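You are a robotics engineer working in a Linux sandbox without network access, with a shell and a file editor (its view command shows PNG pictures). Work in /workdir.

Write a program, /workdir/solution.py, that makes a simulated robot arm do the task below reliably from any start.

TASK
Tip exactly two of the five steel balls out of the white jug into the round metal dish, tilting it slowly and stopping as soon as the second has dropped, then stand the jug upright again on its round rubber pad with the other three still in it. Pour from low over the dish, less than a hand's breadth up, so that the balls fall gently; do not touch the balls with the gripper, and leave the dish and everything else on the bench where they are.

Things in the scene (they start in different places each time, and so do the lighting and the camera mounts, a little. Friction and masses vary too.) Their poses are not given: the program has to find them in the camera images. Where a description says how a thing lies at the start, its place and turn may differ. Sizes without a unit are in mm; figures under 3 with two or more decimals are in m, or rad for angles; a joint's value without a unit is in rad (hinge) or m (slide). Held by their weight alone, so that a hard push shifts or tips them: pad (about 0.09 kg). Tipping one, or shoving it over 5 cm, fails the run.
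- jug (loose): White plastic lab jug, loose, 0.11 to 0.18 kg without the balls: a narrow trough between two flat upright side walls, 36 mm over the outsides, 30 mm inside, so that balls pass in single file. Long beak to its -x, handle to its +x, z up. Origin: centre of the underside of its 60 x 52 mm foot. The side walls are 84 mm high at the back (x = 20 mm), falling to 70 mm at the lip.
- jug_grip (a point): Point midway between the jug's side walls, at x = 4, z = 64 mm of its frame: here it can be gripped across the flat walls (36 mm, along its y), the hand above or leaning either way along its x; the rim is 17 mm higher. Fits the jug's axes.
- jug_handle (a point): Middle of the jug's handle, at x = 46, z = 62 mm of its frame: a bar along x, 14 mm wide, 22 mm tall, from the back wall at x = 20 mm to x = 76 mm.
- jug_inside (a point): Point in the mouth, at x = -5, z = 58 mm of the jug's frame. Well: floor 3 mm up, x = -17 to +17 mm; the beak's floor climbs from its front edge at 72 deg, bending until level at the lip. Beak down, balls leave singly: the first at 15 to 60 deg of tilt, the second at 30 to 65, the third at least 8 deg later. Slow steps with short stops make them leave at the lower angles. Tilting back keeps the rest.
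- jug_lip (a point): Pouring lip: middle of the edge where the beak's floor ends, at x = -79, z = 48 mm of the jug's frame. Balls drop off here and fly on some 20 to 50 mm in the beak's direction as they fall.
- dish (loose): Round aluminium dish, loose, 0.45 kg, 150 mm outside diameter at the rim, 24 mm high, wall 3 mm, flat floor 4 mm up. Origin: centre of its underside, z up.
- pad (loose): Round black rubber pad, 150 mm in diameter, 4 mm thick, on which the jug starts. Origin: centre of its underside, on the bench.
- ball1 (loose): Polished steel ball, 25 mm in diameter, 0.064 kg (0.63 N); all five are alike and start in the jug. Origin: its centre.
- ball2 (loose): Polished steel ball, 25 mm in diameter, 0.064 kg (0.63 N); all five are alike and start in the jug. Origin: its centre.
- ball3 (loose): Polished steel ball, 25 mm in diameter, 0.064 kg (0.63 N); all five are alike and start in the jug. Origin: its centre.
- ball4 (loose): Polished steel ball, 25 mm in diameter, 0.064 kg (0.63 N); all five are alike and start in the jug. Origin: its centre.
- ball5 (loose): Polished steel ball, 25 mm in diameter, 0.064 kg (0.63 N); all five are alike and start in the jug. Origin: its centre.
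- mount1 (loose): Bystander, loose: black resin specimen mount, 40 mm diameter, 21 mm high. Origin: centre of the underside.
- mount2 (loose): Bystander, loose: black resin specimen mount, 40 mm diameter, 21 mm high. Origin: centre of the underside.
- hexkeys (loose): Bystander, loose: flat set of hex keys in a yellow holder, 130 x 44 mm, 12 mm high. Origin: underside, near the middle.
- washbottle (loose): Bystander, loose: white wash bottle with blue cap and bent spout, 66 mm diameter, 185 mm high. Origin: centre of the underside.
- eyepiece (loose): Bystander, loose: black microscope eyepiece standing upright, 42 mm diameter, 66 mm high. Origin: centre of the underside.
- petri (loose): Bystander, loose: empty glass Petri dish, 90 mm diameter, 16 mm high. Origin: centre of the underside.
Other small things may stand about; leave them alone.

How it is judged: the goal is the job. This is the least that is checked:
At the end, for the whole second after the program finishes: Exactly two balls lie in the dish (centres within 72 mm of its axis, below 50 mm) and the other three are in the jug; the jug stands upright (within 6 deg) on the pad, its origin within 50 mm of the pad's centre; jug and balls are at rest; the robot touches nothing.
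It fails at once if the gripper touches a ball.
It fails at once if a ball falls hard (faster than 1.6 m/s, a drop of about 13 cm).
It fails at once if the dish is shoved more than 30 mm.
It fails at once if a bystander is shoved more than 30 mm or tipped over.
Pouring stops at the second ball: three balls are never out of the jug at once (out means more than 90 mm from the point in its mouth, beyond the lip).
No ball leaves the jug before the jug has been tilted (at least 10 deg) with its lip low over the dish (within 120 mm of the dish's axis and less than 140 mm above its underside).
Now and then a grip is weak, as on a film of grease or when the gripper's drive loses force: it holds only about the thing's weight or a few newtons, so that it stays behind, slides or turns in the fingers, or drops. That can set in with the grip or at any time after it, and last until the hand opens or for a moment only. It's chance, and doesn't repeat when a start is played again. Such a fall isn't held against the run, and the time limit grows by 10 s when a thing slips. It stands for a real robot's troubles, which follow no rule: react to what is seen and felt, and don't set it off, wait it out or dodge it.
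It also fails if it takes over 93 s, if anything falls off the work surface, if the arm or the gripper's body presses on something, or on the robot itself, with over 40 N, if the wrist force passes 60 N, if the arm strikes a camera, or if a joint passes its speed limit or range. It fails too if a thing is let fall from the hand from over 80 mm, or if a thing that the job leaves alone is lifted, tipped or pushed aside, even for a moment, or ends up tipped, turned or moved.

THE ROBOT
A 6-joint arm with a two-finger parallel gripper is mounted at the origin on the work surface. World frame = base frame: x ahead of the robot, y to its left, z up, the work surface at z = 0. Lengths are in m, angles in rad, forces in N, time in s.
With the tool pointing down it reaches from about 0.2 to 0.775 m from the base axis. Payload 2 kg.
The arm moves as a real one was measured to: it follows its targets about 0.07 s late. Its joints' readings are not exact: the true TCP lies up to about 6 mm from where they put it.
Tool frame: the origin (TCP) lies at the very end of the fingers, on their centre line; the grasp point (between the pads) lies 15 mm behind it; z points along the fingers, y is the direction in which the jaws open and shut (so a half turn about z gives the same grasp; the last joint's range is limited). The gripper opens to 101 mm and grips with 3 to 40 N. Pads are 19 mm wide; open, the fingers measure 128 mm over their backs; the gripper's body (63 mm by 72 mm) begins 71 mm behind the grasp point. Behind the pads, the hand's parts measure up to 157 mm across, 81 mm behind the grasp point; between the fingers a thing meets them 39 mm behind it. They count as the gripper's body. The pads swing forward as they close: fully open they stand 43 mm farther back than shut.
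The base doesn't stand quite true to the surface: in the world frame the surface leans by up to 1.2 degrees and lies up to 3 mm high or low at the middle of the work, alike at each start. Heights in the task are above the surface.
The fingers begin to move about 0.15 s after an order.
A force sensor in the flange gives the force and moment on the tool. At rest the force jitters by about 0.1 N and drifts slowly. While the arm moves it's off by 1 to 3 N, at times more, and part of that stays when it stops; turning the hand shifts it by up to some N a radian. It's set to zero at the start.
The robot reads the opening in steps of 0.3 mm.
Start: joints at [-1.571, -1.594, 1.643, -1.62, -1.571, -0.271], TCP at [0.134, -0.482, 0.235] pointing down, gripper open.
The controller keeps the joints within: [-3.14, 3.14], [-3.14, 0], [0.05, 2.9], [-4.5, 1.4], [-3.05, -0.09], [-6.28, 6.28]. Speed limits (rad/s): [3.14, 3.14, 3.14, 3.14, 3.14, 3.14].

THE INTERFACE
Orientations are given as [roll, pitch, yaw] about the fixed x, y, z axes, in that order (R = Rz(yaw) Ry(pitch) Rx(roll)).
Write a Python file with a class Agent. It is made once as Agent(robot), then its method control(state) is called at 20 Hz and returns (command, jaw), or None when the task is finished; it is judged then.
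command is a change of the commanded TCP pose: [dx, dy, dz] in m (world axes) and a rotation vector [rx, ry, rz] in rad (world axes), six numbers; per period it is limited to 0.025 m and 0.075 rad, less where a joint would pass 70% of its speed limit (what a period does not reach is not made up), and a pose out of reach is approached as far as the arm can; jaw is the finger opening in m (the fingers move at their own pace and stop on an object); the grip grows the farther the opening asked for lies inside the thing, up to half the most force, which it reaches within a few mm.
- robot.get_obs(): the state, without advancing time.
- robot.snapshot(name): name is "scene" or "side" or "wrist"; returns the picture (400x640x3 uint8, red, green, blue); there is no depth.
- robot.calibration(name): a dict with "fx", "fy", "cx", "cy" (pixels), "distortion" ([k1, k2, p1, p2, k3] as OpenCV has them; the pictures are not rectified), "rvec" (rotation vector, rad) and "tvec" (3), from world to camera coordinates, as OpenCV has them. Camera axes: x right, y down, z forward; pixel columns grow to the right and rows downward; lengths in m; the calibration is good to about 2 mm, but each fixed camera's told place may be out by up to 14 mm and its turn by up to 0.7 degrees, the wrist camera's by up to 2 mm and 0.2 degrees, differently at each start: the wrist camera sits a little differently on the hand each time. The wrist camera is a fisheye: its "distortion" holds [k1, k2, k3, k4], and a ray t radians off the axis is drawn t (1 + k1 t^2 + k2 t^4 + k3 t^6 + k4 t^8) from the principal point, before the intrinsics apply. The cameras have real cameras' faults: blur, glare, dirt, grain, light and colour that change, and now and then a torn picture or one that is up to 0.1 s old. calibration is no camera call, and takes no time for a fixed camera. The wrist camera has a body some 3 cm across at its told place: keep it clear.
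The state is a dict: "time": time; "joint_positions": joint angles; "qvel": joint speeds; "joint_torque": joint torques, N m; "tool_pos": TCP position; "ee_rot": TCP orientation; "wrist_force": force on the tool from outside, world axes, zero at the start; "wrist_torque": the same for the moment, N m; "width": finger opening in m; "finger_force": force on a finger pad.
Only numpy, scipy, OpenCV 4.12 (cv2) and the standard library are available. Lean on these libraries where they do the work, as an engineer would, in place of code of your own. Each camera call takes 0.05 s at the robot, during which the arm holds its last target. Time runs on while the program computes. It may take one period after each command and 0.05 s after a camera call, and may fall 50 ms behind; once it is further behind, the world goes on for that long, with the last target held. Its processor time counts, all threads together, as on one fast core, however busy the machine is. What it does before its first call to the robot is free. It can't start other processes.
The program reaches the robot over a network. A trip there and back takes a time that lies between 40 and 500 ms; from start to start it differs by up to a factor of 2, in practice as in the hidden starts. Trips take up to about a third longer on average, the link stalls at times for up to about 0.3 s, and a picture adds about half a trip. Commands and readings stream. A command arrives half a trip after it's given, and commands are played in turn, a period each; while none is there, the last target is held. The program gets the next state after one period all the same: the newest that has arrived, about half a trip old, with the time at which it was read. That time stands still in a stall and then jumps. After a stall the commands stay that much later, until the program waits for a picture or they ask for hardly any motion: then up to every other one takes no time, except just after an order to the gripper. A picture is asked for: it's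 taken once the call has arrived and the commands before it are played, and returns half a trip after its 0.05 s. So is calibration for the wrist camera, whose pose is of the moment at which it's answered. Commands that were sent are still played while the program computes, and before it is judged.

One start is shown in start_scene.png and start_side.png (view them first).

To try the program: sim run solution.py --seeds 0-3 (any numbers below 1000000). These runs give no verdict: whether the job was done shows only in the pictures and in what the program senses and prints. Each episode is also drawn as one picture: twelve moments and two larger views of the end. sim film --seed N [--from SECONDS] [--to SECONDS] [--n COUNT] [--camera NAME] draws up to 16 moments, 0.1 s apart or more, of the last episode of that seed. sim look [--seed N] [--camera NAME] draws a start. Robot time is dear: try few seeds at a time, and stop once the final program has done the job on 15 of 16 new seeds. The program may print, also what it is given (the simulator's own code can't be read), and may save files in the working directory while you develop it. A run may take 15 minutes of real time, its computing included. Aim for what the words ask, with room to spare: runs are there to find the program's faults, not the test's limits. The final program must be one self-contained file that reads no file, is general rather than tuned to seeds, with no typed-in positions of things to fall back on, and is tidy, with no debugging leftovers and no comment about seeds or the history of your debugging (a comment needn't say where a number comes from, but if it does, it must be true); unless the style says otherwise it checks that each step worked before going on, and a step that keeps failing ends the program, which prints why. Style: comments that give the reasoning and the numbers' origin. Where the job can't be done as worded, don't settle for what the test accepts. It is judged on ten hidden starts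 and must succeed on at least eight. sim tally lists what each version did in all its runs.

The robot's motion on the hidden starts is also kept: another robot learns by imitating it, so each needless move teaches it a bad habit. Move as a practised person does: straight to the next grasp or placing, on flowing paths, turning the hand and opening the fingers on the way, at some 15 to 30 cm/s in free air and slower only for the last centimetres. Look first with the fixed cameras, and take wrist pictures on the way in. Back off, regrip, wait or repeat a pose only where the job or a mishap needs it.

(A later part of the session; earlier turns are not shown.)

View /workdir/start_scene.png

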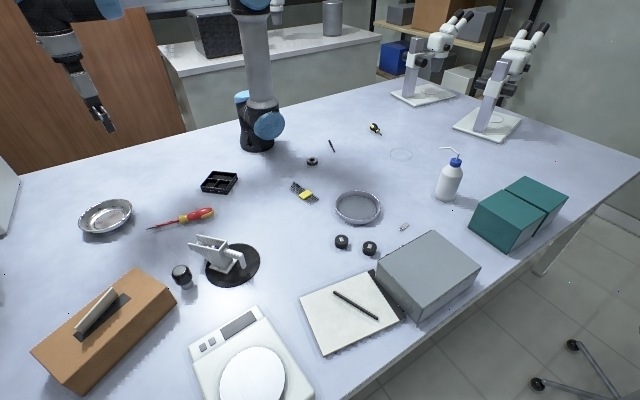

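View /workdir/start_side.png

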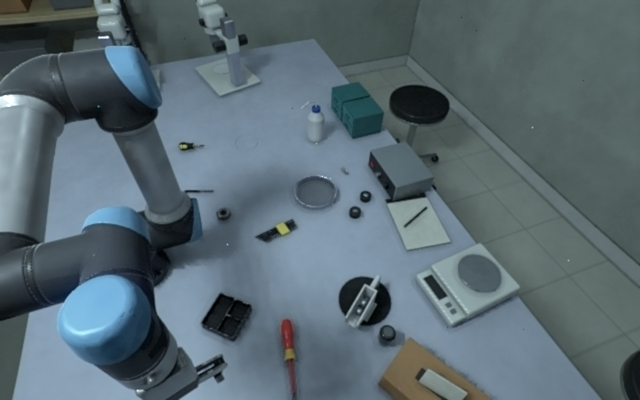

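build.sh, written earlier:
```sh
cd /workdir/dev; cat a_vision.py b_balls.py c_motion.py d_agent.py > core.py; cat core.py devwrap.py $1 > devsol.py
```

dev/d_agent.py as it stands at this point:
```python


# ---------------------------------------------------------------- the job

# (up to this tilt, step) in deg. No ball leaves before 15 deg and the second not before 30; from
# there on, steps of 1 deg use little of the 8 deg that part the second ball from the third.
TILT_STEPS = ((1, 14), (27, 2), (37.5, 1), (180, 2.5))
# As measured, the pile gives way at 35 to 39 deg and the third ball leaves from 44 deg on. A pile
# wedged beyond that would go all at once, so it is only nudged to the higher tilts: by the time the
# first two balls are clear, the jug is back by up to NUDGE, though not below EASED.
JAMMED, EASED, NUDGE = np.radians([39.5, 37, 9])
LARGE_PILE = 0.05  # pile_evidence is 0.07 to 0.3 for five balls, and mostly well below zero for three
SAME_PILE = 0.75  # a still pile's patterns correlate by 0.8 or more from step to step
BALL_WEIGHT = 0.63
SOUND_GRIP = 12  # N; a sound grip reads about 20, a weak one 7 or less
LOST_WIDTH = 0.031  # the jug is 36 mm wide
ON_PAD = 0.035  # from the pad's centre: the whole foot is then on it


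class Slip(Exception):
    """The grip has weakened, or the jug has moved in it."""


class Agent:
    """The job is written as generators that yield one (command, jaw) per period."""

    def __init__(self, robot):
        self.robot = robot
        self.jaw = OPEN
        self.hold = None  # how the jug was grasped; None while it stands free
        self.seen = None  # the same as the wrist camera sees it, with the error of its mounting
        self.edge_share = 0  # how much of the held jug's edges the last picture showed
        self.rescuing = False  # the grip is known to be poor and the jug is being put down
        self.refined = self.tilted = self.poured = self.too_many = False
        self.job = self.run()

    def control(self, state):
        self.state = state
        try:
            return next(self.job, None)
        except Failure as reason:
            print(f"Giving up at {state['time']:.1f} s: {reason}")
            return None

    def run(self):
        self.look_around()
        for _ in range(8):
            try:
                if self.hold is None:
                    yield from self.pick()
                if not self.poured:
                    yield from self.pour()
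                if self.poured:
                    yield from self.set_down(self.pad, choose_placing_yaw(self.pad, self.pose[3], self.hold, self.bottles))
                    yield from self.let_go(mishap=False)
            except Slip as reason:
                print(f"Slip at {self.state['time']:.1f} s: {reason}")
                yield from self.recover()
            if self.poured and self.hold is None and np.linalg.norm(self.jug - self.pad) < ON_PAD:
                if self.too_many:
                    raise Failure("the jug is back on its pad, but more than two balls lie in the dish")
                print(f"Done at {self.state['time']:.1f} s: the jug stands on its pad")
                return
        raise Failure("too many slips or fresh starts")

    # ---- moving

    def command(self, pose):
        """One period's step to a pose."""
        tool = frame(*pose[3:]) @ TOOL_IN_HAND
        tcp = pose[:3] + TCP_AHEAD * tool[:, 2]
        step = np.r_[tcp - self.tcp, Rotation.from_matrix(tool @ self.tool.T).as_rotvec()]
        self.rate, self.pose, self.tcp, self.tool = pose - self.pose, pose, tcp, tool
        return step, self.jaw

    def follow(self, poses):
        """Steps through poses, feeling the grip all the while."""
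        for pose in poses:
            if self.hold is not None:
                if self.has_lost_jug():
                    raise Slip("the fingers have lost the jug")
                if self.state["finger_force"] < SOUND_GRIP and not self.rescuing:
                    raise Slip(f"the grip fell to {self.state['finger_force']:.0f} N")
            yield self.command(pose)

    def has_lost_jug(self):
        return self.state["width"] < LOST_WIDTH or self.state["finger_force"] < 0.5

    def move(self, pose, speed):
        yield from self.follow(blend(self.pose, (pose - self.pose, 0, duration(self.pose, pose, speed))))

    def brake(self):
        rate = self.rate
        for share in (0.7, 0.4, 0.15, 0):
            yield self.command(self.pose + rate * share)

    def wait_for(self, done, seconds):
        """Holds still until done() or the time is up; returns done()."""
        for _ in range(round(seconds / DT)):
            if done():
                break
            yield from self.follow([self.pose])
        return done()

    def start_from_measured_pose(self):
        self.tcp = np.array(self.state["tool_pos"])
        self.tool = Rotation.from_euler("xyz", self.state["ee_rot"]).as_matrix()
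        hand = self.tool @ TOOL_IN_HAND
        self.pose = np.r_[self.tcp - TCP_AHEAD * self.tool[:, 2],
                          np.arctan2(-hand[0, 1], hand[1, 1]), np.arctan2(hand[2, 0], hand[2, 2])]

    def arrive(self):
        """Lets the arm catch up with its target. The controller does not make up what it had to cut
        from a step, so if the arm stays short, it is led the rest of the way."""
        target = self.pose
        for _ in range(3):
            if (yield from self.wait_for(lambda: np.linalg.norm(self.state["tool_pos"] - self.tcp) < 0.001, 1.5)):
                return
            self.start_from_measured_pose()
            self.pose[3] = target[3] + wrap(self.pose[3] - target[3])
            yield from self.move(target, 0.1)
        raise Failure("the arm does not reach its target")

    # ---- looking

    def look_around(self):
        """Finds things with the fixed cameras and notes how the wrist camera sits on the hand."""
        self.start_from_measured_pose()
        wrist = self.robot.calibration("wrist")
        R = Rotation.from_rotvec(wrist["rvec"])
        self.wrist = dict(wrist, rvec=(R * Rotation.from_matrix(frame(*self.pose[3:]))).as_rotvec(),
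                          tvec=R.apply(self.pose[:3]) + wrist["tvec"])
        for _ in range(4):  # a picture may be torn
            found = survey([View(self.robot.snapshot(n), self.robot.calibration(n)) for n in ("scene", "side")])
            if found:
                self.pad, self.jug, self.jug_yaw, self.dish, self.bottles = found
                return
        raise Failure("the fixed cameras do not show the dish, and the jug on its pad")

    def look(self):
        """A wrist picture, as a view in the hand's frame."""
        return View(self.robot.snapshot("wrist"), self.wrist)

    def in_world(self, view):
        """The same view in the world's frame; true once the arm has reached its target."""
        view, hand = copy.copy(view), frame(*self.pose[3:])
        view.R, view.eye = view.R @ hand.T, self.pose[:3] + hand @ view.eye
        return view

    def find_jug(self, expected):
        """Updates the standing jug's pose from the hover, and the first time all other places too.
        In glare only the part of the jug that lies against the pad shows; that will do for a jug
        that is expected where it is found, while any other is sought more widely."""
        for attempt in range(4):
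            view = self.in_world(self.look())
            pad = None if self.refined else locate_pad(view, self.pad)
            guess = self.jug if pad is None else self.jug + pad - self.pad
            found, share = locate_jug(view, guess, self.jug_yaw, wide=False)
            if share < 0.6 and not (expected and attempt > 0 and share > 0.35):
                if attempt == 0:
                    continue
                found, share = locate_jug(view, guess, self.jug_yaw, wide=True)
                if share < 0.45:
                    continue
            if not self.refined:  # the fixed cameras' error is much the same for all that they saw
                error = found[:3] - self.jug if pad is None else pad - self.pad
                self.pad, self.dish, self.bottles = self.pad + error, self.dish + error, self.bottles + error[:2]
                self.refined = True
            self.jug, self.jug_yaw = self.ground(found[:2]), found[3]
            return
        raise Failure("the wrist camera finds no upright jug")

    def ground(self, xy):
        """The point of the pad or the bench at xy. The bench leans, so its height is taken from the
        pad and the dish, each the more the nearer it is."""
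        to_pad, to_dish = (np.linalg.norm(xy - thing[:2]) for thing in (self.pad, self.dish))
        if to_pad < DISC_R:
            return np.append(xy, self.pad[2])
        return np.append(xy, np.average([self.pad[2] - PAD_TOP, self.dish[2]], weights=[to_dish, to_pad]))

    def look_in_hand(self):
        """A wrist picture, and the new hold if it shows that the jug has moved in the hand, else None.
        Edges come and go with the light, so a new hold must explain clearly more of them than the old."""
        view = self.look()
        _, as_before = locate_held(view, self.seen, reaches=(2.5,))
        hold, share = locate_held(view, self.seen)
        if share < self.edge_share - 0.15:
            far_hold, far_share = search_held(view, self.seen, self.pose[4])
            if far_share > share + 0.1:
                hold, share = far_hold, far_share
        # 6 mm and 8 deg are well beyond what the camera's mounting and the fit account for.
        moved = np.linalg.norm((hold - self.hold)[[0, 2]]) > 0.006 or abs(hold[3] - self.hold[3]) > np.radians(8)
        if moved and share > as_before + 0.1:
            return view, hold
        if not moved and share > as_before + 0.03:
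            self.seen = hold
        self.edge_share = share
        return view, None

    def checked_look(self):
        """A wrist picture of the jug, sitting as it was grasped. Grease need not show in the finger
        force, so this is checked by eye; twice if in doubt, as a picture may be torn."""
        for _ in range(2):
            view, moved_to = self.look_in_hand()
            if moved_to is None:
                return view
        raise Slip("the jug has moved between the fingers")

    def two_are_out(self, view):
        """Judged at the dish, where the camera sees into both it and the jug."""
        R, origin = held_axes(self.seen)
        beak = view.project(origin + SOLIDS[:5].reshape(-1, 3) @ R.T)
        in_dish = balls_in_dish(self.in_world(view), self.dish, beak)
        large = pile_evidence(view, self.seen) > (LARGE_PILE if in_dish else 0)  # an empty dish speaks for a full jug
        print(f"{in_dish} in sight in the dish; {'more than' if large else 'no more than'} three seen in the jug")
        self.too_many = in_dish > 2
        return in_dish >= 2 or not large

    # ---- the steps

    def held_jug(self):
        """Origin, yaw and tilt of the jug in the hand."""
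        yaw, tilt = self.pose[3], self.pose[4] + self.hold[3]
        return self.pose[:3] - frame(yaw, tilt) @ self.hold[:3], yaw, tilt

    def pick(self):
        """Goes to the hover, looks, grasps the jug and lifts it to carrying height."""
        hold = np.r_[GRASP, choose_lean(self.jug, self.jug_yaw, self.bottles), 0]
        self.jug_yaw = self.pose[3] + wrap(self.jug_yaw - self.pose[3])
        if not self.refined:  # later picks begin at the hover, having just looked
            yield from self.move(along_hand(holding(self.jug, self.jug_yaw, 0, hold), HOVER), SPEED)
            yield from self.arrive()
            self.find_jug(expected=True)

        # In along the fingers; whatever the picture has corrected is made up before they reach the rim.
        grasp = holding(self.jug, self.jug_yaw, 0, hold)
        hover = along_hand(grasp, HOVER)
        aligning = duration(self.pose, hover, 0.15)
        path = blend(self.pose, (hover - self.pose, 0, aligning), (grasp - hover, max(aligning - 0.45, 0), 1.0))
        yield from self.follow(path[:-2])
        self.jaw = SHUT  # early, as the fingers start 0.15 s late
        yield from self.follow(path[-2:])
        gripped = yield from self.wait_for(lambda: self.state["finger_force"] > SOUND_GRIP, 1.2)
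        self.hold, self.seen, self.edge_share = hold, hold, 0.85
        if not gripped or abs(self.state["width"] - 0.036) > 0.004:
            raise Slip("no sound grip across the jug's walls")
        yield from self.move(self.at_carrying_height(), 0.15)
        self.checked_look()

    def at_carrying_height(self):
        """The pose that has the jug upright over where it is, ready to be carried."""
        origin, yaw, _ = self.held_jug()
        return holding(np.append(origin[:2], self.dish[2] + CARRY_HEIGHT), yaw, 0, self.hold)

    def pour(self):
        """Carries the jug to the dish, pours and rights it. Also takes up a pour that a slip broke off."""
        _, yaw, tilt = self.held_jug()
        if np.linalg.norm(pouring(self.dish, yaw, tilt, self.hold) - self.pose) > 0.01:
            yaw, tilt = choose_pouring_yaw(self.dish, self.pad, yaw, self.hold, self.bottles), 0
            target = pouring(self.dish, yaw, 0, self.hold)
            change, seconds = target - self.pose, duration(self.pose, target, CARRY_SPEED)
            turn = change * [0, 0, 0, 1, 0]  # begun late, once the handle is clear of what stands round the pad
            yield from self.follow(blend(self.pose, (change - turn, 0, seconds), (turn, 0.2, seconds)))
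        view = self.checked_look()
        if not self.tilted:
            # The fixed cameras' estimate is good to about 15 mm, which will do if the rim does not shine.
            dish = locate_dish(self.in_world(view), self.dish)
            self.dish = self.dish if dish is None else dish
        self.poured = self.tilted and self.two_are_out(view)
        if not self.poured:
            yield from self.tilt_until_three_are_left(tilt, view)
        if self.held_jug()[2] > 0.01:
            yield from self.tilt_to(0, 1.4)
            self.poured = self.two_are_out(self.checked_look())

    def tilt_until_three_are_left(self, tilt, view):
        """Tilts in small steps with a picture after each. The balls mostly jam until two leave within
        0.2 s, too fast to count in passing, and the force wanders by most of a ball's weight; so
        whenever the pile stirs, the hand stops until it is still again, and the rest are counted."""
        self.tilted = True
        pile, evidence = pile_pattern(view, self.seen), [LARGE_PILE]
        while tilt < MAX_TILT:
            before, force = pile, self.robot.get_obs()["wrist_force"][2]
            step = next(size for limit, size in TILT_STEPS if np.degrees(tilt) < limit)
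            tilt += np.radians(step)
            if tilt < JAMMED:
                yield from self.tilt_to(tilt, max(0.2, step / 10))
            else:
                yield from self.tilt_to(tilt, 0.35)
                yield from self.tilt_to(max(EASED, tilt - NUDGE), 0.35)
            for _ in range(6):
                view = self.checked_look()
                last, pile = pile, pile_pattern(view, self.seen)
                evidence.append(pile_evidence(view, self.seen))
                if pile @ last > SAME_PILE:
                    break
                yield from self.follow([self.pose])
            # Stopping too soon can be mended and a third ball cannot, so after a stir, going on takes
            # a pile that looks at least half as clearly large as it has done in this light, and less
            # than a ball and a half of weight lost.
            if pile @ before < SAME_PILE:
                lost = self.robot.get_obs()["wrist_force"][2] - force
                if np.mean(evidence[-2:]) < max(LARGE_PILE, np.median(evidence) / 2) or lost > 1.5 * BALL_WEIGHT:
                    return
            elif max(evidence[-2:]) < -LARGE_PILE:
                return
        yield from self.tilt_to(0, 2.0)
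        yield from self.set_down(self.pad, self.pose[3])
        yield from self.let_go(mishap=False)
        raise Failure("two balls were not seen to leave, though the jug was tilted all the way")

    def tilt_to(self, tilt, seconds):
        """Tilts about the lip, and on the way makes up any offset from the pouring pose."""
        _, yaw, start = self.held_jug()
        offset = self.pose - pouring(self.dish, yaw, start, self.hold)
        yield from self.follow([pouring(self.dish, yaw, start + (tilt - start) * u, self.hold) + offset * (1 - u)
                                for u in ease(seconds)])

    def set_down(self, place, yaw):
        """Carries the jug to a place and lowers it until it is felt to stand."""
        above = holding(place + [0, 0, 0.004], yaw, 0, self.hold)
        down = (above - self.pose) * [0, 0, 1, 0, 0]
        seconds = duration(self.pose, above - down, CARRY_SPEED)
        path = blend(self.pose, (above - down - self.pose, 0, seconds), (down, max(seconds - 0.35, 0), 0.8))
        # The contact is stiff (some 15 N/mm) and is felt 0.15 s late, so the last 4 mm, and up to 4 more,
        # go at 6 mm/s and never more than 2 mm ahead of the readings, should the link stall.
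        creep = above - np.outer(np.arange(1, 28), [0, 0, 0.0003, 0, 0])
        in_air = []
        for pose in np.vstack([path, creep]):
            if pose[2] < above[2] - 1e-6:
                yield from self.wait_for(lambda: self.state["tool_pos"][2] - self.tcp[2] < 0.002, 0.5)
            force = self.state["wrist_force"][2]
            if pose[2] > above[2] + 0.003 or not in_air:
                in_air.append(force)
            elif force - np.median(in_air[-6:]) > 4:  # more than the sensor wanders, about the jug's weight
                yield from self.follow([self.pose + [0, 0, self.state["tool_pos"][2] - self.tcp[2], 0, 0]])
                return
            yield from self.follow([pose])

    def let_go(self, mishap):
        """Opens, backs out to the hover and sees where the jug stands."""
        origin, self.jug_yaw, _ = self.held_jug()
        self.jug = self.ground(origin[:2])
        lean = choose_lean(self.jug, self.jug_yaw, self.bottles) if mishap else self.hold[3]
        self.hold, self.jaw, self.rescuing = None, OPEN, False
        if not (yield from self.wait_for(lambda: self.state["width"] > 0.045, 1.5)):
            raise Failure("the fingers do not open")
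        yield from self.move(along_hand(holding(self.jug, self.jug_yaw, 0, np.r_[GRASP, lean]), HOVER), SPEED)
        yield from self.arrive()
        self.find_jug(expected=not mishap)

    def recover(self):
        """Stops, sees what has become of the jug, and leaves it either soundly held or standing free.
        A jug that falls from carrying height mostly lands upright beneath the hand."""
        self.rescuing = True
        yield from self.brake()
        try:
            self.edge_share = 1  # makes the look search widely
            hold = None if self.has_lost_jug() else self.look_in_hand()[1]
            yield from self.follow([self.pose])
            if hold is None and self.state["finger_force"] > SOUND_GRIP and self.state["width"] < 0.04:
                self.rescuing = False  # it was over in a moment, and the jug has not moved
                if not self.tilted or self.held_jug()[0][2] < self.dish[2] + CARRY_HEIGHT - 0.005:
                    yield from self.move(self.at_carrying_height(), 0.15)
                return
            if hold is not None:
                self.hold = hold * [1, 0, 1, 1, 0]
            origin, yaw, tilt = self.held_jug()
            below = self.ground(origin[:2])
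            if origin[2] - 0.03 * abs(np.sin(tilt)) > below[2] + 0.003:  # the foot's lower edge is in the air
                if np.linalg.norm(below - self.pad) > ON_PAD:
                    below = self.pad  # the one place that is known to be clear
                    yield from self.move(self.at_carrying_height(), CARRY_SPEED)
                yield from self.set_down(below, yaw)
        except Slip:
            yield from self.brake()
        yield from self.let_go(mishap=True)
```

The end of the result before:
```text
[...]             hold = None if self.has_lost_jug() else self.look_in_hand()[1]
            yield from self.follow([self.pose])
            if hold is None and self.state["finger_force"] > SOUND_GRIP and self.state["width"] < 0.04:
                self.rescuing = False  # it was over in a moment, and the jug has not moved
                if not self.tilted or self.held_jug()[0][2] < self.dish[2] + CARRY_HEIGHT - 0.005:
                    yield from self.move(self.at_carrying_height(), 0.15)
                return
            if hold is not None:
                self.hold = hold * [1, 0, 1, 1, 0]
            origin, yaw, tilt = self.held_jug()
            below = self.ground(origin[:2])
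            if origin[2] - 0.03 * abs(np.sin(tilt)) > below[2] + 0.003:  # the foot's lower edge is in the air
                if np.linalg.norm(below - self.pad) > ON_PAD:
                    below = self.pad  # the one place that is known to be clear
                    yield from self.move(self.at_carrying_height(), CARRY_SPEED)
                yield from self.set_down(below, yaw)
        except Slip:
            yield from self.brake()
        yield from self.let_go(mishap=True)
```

```bash
cd /workdir; python3 - <<'E'
p='dev/d_agent.py'; s=open(p).read()
s=s.replace("""                    yield from self.set_down(self.pad, choose_placing_yaw(self.pad, self.pose[3], self.hold, self.bottles))
""","""                    yaw = choose_placing_yaw(self.pad, self.pose[3], self.hold, self.bottles)
                    yield from self.set_down(self.pad, yaw)
""")
open(p,'w').write(s)
E
bash dev/build.sh; cp dev/core.py solution.py; awk 'length>120{print FNR": "length}' solution.py; python3 -m pyflakes solution.py 2>&1 | head; cat dev/ends.py; sim run solution.py --seeds 100-103
```

```text
from lib import *
import sys,glob,os
L=[]
pre=sys.argv[1]
for s in sys.argv[2:]:
    f=max(glob.glob('/workdir/pics/film_*_%s.png'%s),key=os.path.getmtime);im=cv2.imread(f)[...,::-1]
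    w=im[675+70:675+330,240:420]; sd=im[675+120:675+380,780:1040]
    a=np.hstack([w,sd]).astype(float);a=(a/np.percentile(a,99.5)*255).clip(0,255).astype(np.uint8);a=cv2.resize(a,None,fx=1.1,fy=1.1,interpolation=cv2.INTER_CUBIC);cv2.putText(a,s,(3,20),0,.7,(255,0,0),2);L.append(a)
save('z',tile(L,4))
seed 100: ran (24.52 s, 0.38 s of it while the program computed)
  peaks (forces smoothed over 0.04 s; joint_speed as a share of its limit): {'wrist_N': 5.09, 'joint_speed': 0.55}
  printed:
    1 in sight in the dish; no more than three seen in the jug
    Done at 23.1 s: the jug stands on its pad
seed 101: ran (26.0 s, 0.62 s of it while the program computed)
  peaks (forces smoothed over 0.04 s; joint_speed as a share of its limit): {'wrist_N': 5.52, 'joint_speed': 0.51}
  printed:
    2 in sight in the dish; no more than three seen in the jug
    Done at 24.6 s: the jug stands on its pad
seed 102: ran (25.42 s, 0.64 s of it while the program computed)
  peaks (forces smoothed over 0.04 s; joint_speed as a share of its limit): {'wrist_N': 6.09, 'joint_speed': 0.56}
  printed:
    1 in sight in the dish; no more than three seen in the jug
    Done at 24.0 s: the jug stands on its pad
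seed 103: ran (24.44 s, 0.45 s of it while the program computed)
  peaks (forces smoothed over 0.04 s; joint_speed as a share of its limit): {'wrist_N': 5.33, 'joint_speed': 0.53}
  printed:
    2 in sight in the dish; no more than three seen in the jug
    Done at 23.0 s: the jug stands on its pad
seed 100 drawn, picture: /workdir/pics/film_85_100.png
seed 101 drawn, picture: /workdir/pics/film_85_101.png
seed 102 drawn, picture: /workdir/pics/film_85_102.png
seed 103 drawn, picture: /workdir/pics/film_85_103.png
4 run
```

```bash
cd /workdir/dev; python3 ends.py x 100 101 102 103
```

View /workdir/pics/film_85_100.png

View /workdir/pics/z.png

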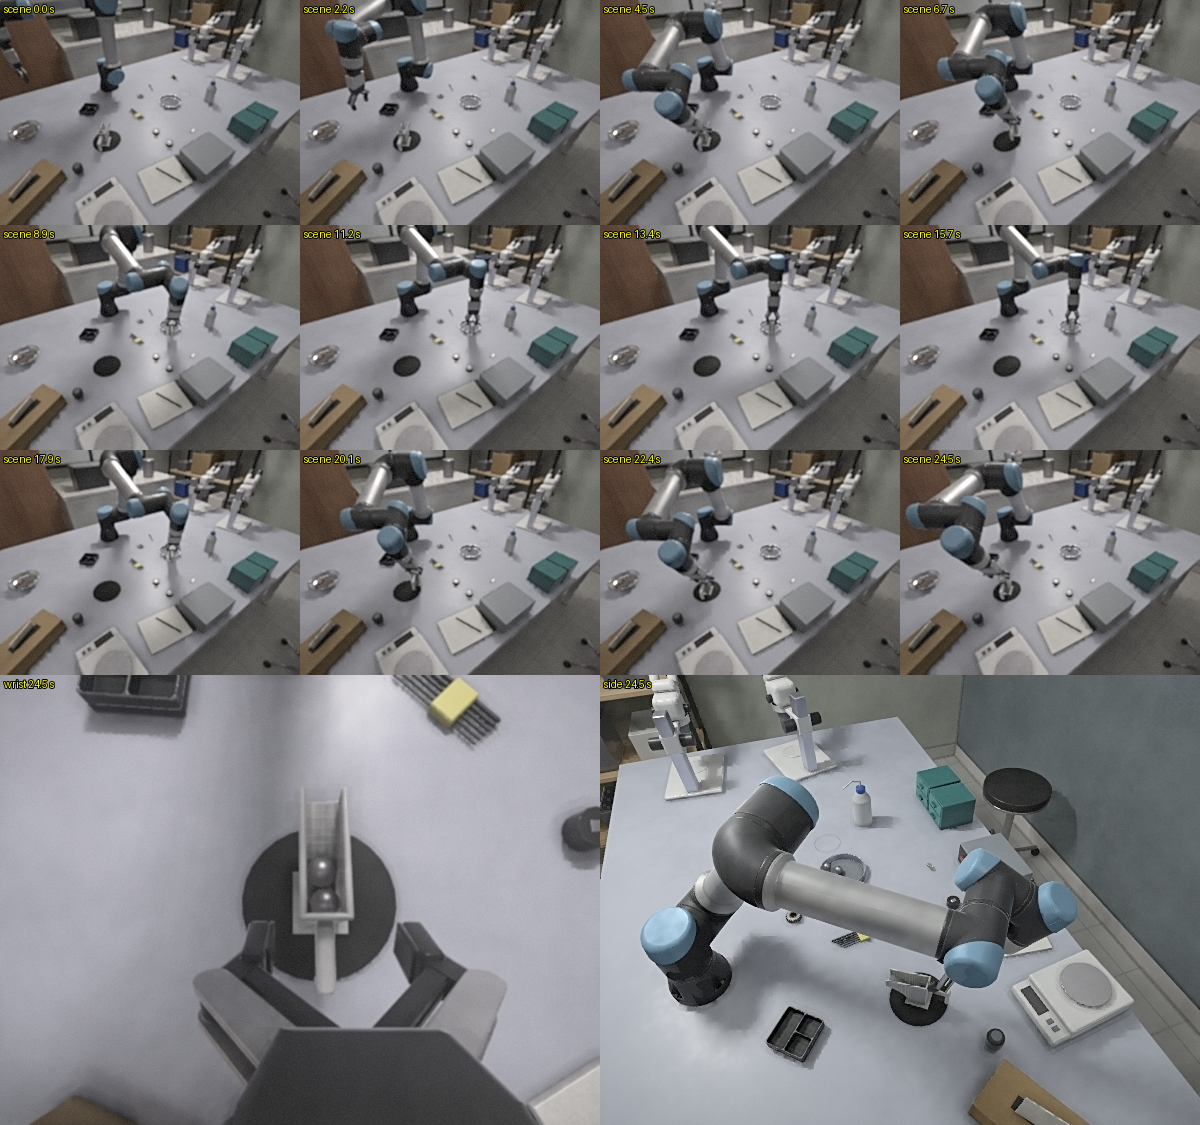

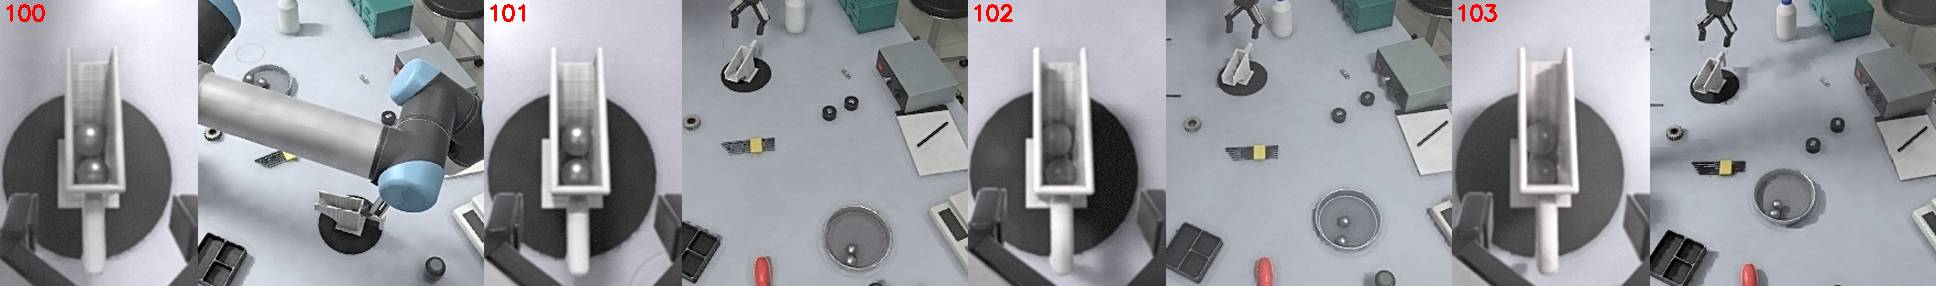

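```bash
cd /workdir; sim run solution.py --seeds 104-107; cd dev; python3 ends.py x 104 105 106 107
```

View /workdir/pics/z.png

```text
seed 104: ran (23.24 s, 0.37 s of it while the program computed)
  peaks (forces smoothed over 0.04 s; joint_speed as a share of its limit): {'wrist_N': 6.56, 'joint_speed': 0.55}
  printed:
    2 in sight in the dish; no more than three seen in the jug
    Done at 21.8 s: the jug stands on its pad
seed 105: ran (22.74 s, 0.39 s of it while the program computed)
  peaks (forces smoothed over 0.04 s; joint_speed as a share of its limit): {'wrist_N': 5.9, 'joint_speed': 0.44}
  printed:
    2 in sight in the dish; no more than three seen in the jug
    Done at 21.3 s: the jug stands on its pad
seed 106: ran (23.2 s, 0.41 s of it while the program computed)
  peaks (forces smoothed over 0.04 s; joint_speed as a share of its limit): {'wrist_N': 6.15, 'joint_speed': 0.6}
  printed:
    2 in sight in the dish; no more than three seen in the jug
    Done at 21.8 s: the jug stands on its pad
seed 107: ran (22.96 s, 0.42 s of it while the program computed)
  peaks (forces smoothed over 0.04 s; joint_speed as a share of its limit): {'wrist_N': 8.29, 'joint_speed': 0.56}
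  printed:
    2 in sight in the dish; no more than three seen in the jug
    Done at 21.5 s: the jug stands on its pad
seed 104 drawn, picture: /workdir/pics/film_89_104.png
seed 105 drawn, picture: /workdir/pics/film_89_105.png
seed 106 drawn, picture: /workdir/pics/film_89_106.png
seed 107 drawn, picture: /workdir/pics/film_89_107.png
4 run
```

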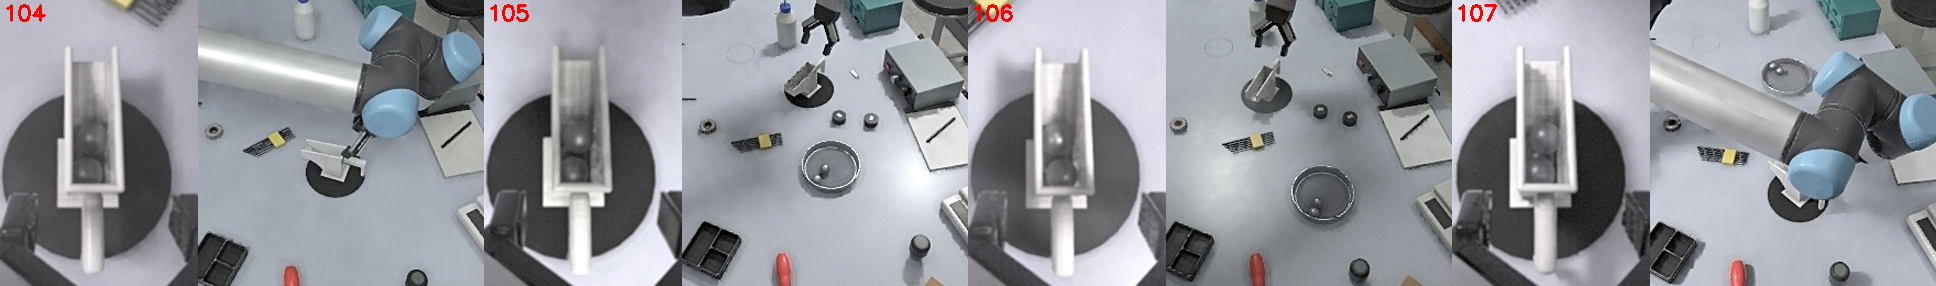

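```bash
cd /workdir; sim film --seed 104 --from 16 --to 19.5 --n 4 --camera wrist; sim run solution.py --seeds 108-111; cd dev; python3 ends.py x 108 109 110 111; ls -t ../pics | head -8
```

View /workdir/pics/z.png

```text
picture: /workdir/pics/part_4_104.png
seed 108: ran (22.35 s, 0.39 s of it while the program computed)
  peaks (forces smoothed over 0.04 s; joint_speed as a share of its limit): {'wrist_N': 7.23, 'joint_speed': 0.51}
  printed:
    2 in sight in the dish; no more than three seen in the jug
    Done at 20.9 s: the jug stands on its pad
seed 109: ran (22.59 s, 0.38 s of it while the program computed)
  peaks (forces smoothed over 0.04 s; joint_speed as a share of its limit): {'wrist_N': 6.6, 'joint_speed': 0.54}
  printed:
    2 in sight in the dish; no more than three seen in the jug
    Done at 21.2 s: the jug stands on its pad
seed 110: ran (24.52 s, 0.56 s of it while the program computed)
  peaks (forces smoothed over 0.04 s; joint_speed as a share of its limit): {'wrist_N': 5.33, 'joint_speed': 0.57}
  printed:
    2 in sight in the dish; no more than three seen in the jug
    Done at 23.1 s: the jug stands on its pad
seed 111: ran (24.09 s, 0.37 s of it while the program computed)
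  peaks (forces smoothed over 0.04 s; joint_speed as a share of its limit): {'wrist_N': 5.44, 'joint_speed': 0.45}
  printed:
    2 in sight in the dish; no more than three seen in the jug
    Done at 22.7 s: the jug stands on its pad
seed 108 drawn, picture: /workdir/pics/film_93_108.png
seed 109 drawn, picture: /workdir/pics/film_93_109.png
seed 110 drawn, picture: /workdir/pics/film_93_110.png
seed 111 drawn, picture: /workdir/pics/film_93_111.png
4 run
z.png
film_93_111.png
film_93_110.png
film_93_109.png
film_93_108.png
part_4_104.png
film_89_107.png
film_89_106.png
```

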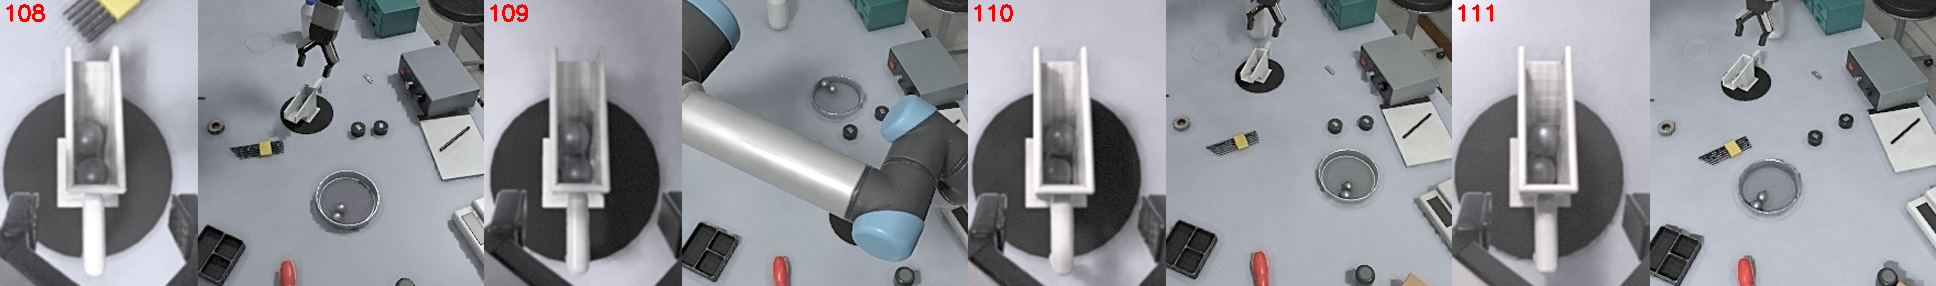

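View /workdir/pics/part_4_104.png

```bash
cd /workdir; sim run solution.py --seeds 112-115; cd dev; python3 ends.py x 112 113 114 115
```

View /workdir/pics/z.png

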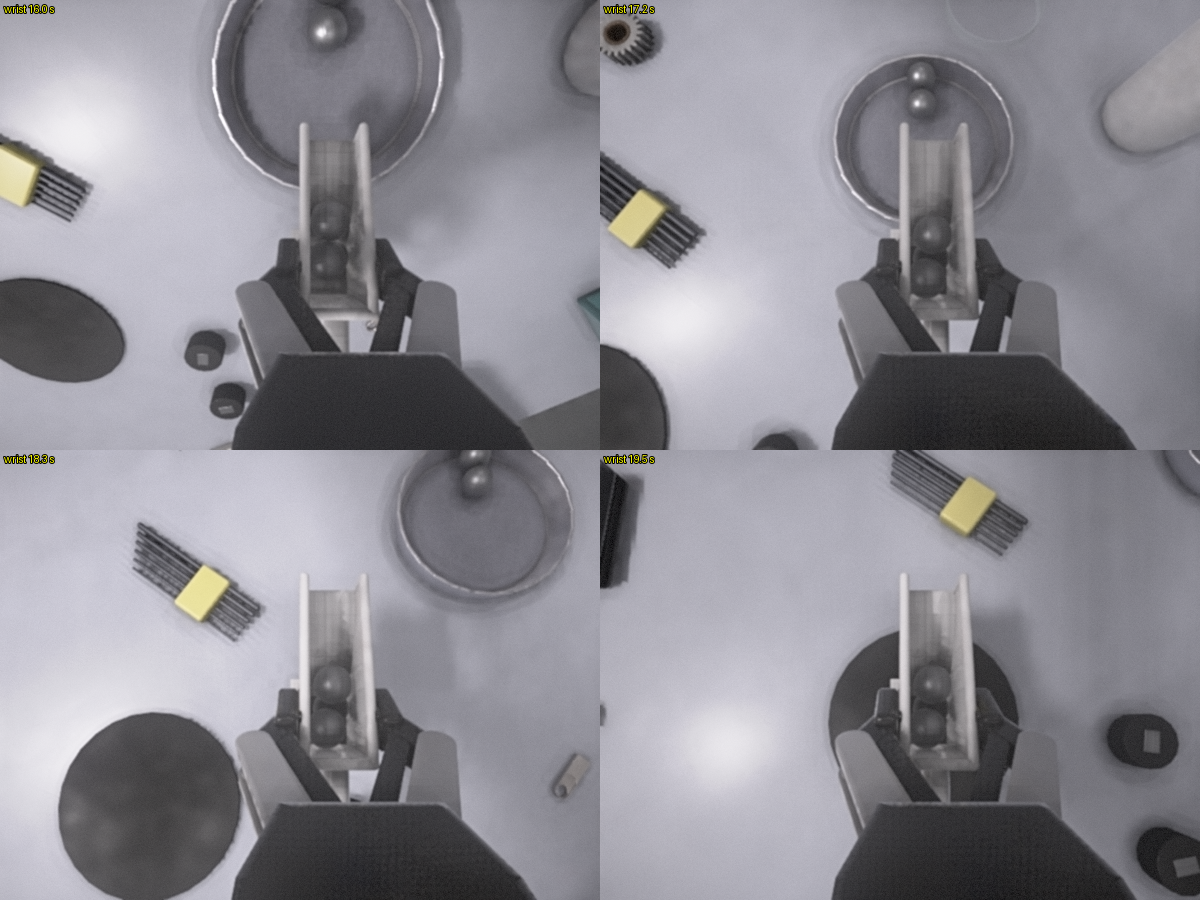

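```text
seed 112: ran (23.95 s, 0.38 s of it while the program computed)
  peaks (forces smoothed over 0.04 s; joint_speed as a share of its limit): {'wrist_N': 6.77, 'joint_speed': 0.55}
  printed:
    2 in sight in the dish; no more than three seen in the jug
    Done at 22.5 s: the jug stands on its pad
seed 113: ran (22.46 s, 0.39 s of it while the program computed)
  peaks (forces smoothed over 0.04 s; joint_speed as a share of its limit): {'wrist_N': 5.68, 'joint_speed': 0.55}
  printed:
    2 in sight in the dish; no more than three seen in the jug
    Done at 21.0 s: the jug stands on its pad
seed 114: ran (22.97 s, 0.36 s of it while the program computed)
  peaks (forces smoothed over 0.04 s; joint_speed as a share of its limit): {'wrist_N': 5.58, 'joint_speed': 0.59}
  printed:
    Slip at 5.7 s: the grip fell to 10 N
    2 in sight in the dish; no more than three seen in the jug
    Done at 21.5 s: the jug stands on its pad
seed 115: ran (22.62 s, 0.36 s of it while the program computed)
  peaks (forces smoothed over 0.04 s; joint_speed as a share of its limit): {'wrist_N': 5.54, 'joint_speed': 0.56}
  printed:
    2 in sight in the dish; no more than three seen in the jug
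    Done at 21.2 s: the jug stands on its pad
seed 112 drawn, picture: /workdir/pics/film_97_112.png
seed 113 drawn, picture: /workdir/pics/film_97_113.png
seed 114 drawn, picture: /workdir/pics/film_97_114.png
seed 115 drawn, picture: /workdir/pics/film_97_115.png
4 run
```

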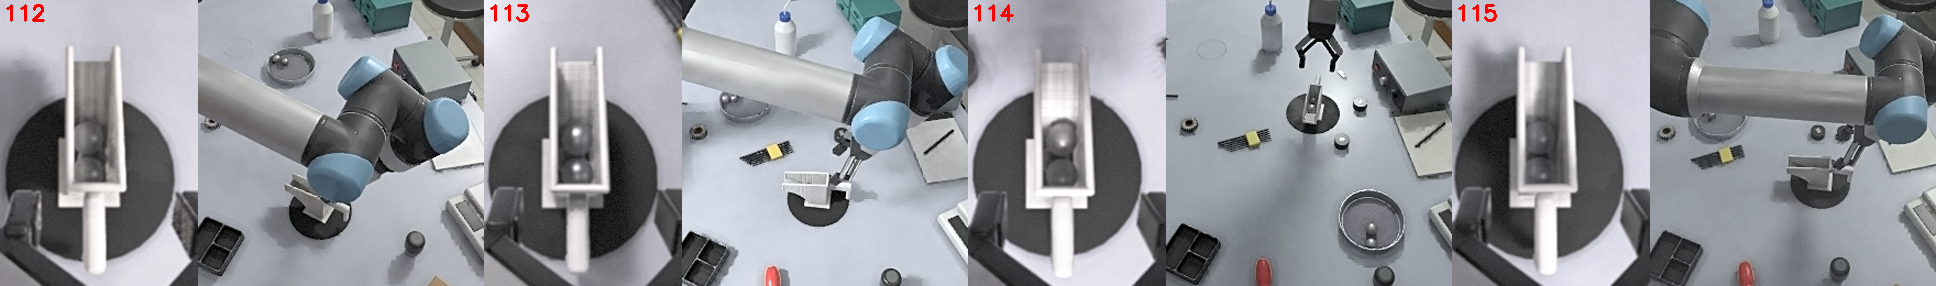

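```bash
cd /workdir; sim film --seed 113 --from 15.5 --to 17.5 --n 4 --camera wrist; sim film --seed 115 --from 15.5 --to 17.5 --n 4 --camera wrist; sim film --seed 100 --from 17 --to 19 --n 4 --camera wrist
python3 - <<'E'
import cv2,glob,os,numpy as np
L=[cv2.resize(cv2.imread(max(glob.glob(f'pics/part_*_{s}.png'),key=os.path.getmtime)),(640,480),interpolation=cv2.INTER_AREA) for s in (100,113,115)]
cv2.imwrite('pics/w.png',np.hstack(L))
R=[]
for s in range(100,116):
    im=cv2.imread(max(glob.glob(f'pics/film_*_{s}.png'),key=os.path.getmtime))
    a,b=[cv2.cvtColor(x,cv2.COLOR_BGR2GRAY).astype(float) for x in (im[:225,:300],im[450:675,900:1200])]
    b*=np.median(a)/np.median(b)
    o=np.dstack([b,b,a]); o=(o/np.percentile(o,99)*255).clip(0,255).astype(np.uint8)
    o=cv2.resize(o[55:195,60:260],None,fx=2.4,fy=2.4,interpolation=cv2.INTER_CUBIC); cv2.putText(o,str(s),(3,20),0,.7,(0,255,255),2); R.append(o)
cv2.imwrite('pics/d.png',np.vstack([np.hstack(R[i:i+4]) for i in range(0,16,4)]))
E
sim tally | tail -15; cmp solution.py dev/core.py
```

View /workdir/pics/w.png

View /workdir/pics/d.png

```text
picture: /workdir/pics/part_5_113.png
picture: /workdir/pics/part_6_115.png
picture: /workdir/pics/part_7_100.png
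versions 1-10: 62 runs
version 11, dev/devsol.py: 1 runs, on seeds 16; peak wrist force 14 N, highest fall 22 mm, largest shift of a thing to be left alone 0 mm
version 12, dev/devsol.py: 1 runs, on seeds 17; peak wrist force 5 N, highest fall 34 mm, largest shift of a thing to be left alone 0 mm
version 13, dev/devsol.py: 3 runs, on seeds 25,32,38; peak wrist force 10 N, highest fall 34 mm, largest shift of a thing to be left alone 0 mm
version 14, dev/devsol.py: 1 runs, on seeds 14; peak wrist force 5 N, highest fall 27 mm, largest shift of a thing to be left alone 0 mm
version 15, dev/devsol.py: 1 runs, on seeds 15; peak wrist force 6 N, highest fall 25 mm, largest shift of a thing to be left alone 0 mm
version 16, dev/devsol.py: 4 runs, on seeds 15,18-19,21; peak wrist force 8 N, highest fall 35 mm, largest shift of a thing to be left alone 0 mm
version 17, dev/devsol.py: 1 runs, on seeds 22; peak wrist force 7 N, highest fall 26 mm, largest shift of a thing to be left alone 0 mm
version 18, dev/devsol.py: 1 runs, on seeds 23; peak wrist force 8 N, highest fall 25 mm, largest shift of a thing to be left alone 0 mm
version 19, dev/devsol.py: 1 runs, on seeds 24; peak wrist force 10 N, highest fall 27 mm, largest shift of a thing to be left alone 0 mm
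version 20, dev/devsol.py: 1 runs, on seeds 26; peak wrist force 8 N, highest fall 28 mm, largest shift of a thing to be left alone 0 mm
version 21, dev/devsol.py: 4 runs, on seeds 29-31,34; peak wrist force 10 N, highest fall 31 mm, largest shift of a thing to be left alone 0 mm
version 22, solution.py as it stands: 16 runs, on seeds 100-115; peak wrist force 8 N, highest fall 36 mm, largest shift of a thing to be left alone 0 mm
```

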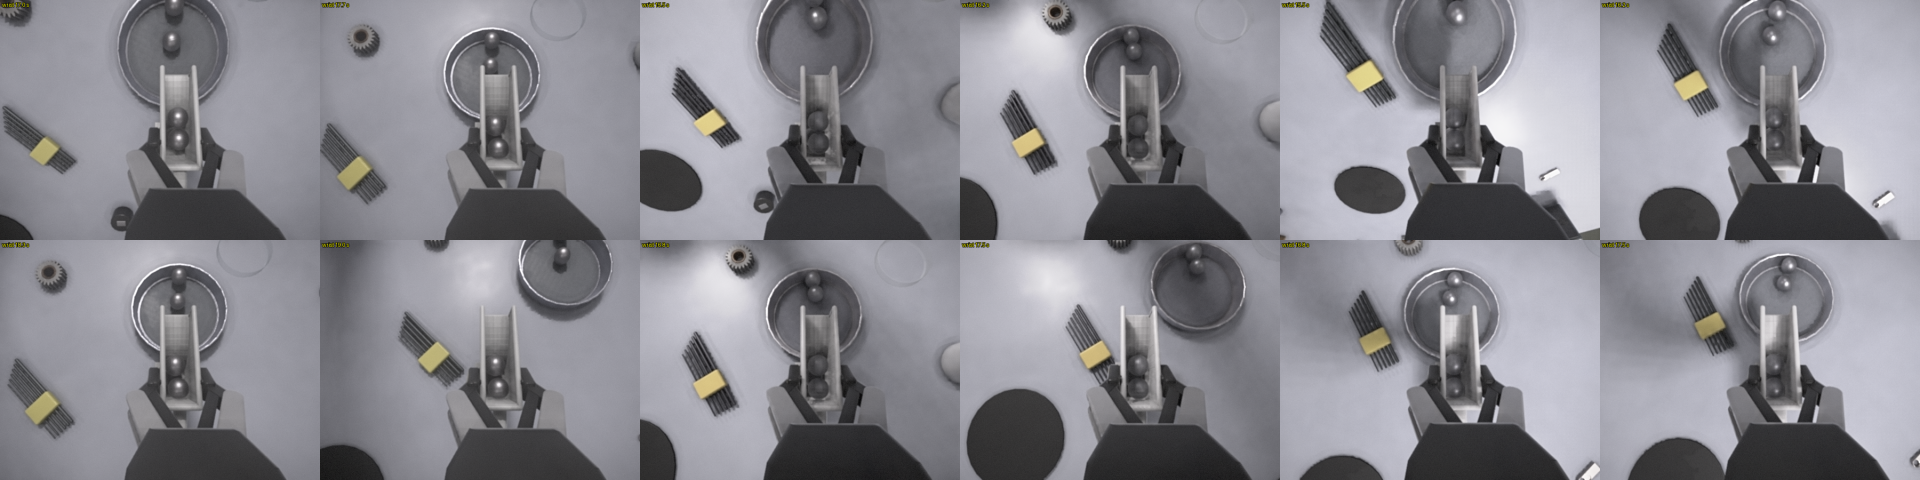

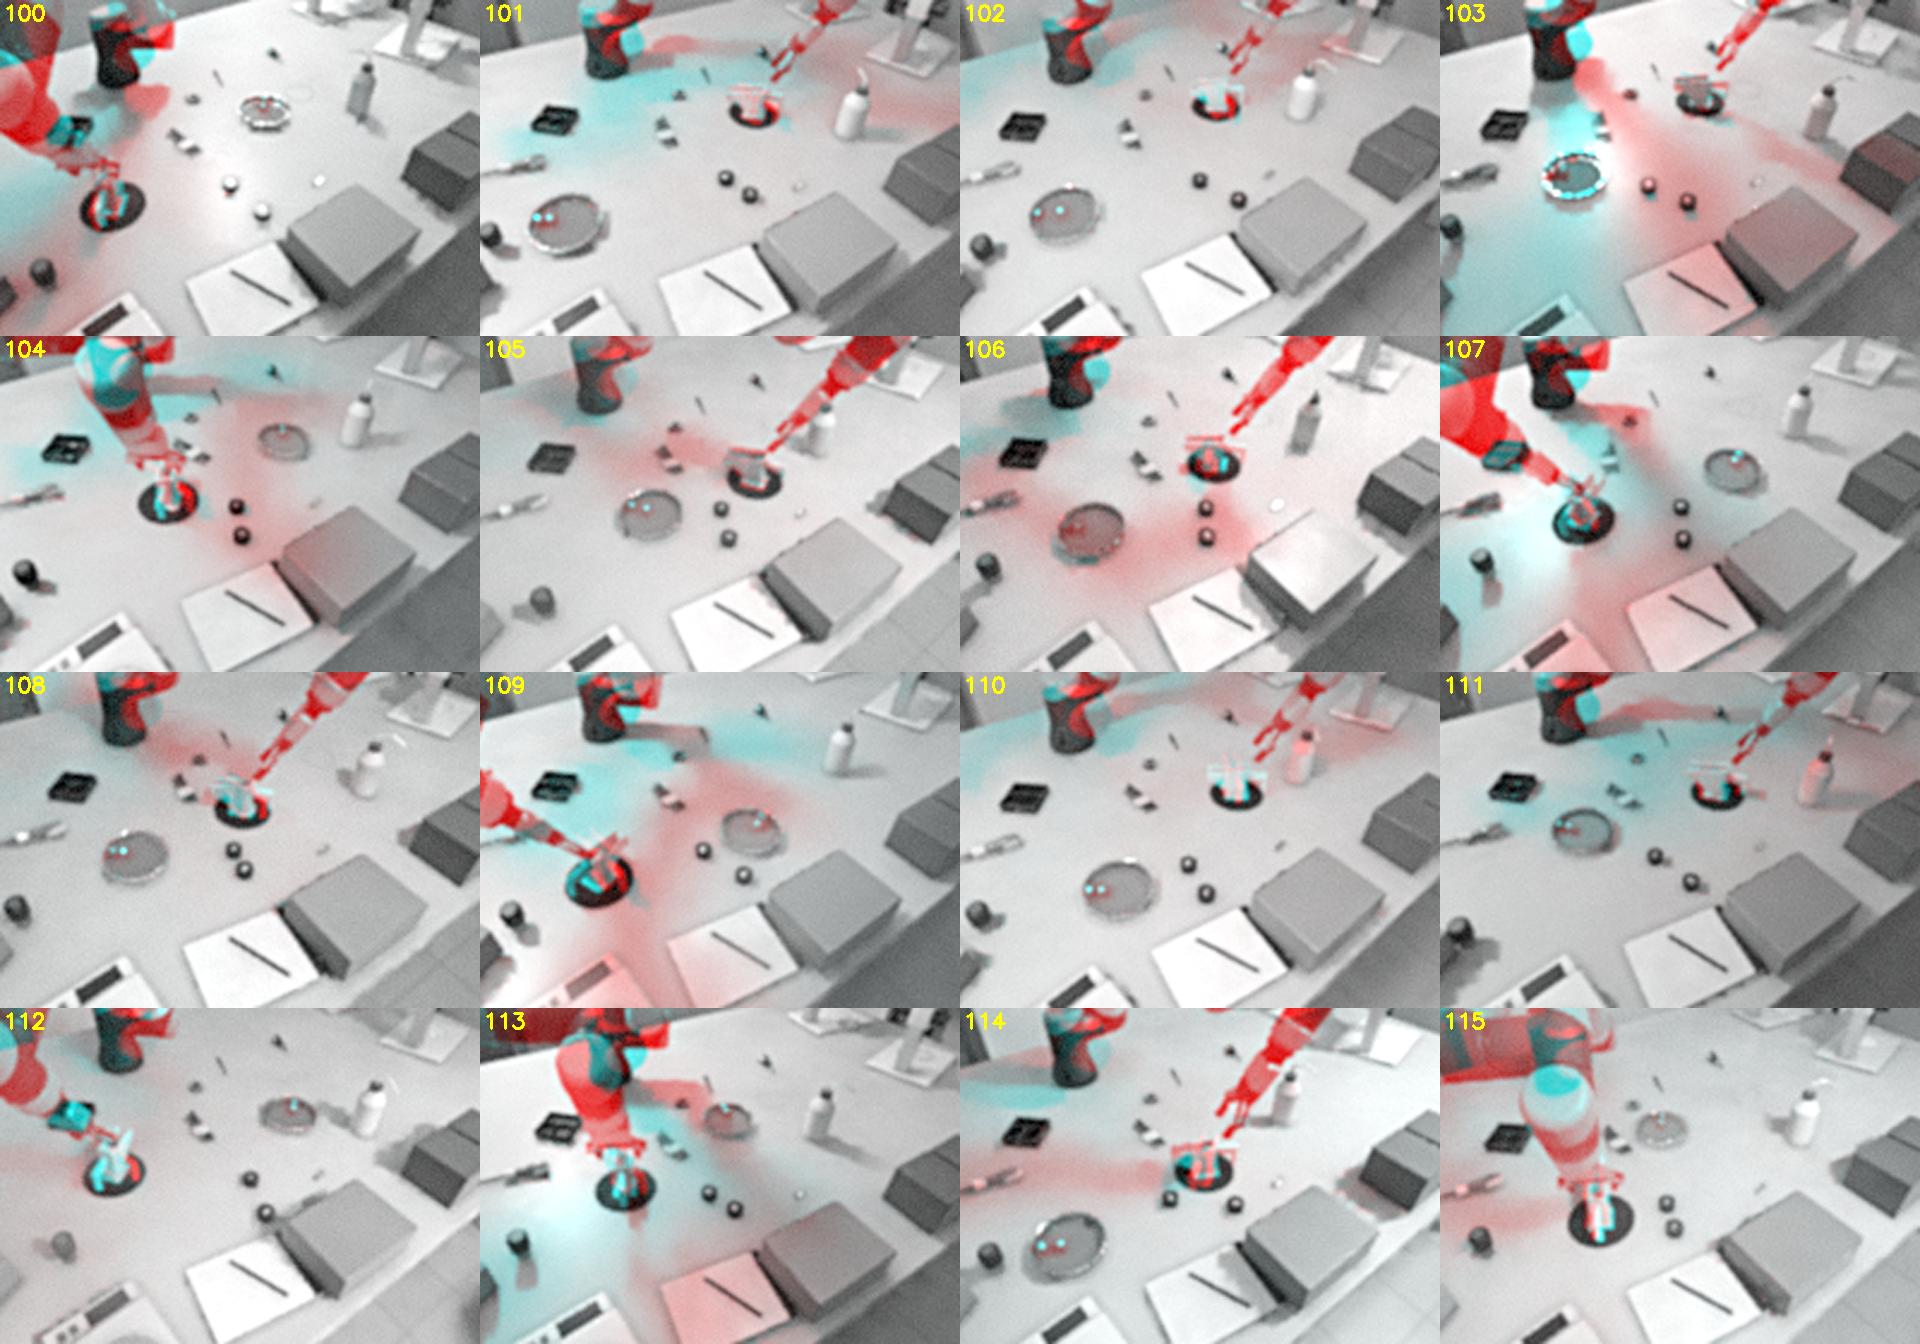

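```bash
cd /workdir; sim tally | head -8; sim tally --help 2>&1 | head; grep -n -i "seed\|debug\|open(" solution.py; grep -n "print" solution.py
```

```text
versions 1-10: 62 runs
version 11, dev/devsol.py: 1 runs, on seeds 16; peak wrist force 14 N, highest fall 22 mm, largest shift of a thing to be left alone 0 mm
version 12, dev/devsol.py: 1 runs, on seeds 17; peak wrist force 5 N, highest fall 34 mm, largest shift of a thing to be left alone 0 mm
version 13, dev/devsol.py: 3 runs, on seeds 25,32,38; peak wrist force 10 N, highest fall 34 mm, largest shift of a thing to be left alone 0 mm
version 14, dev/devsol.py: 1 runs, on seeds 14; peak wrist force 5 N, highest fall 27 mm, largest shift of a thing to be left alone 0 mm
version 15, dev/devsol.py: 1 runs, on seeds 15; peak wrist force 6 N, highest fall 25 mm, largest shift of a thing to be left alone 0 mm
version 16, dev/devsol.py: 4 runs, on seeds 15,18-19,21; peak wrist force 8 N, highest fall 35 mm, largest shift of a thing to be left alone 0 mm
version 17, dev/devsol.py: 1 runs, on seeds 22; peak wrist force 7 N, highest fall 26 mm, largest shift of a thing to be left alone 0 mm
usage: sim tally [-h] [program]

positional arguments:
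  program

options:
  -h, --help  show this help message and exit
629:            print(f"Giving up at {state['time']:.1f} s: {reason}")
645:                print(f"Slip at {self.state['time']:.1f} s: {reason}")
650:                print(f"Done at {self.state['time']:.1f} s: the jug stands on its pad")
803:        print(f"{in_dish} in sight in the dish; {'more than' if large else 'no more than'} three seen in the jug")
```

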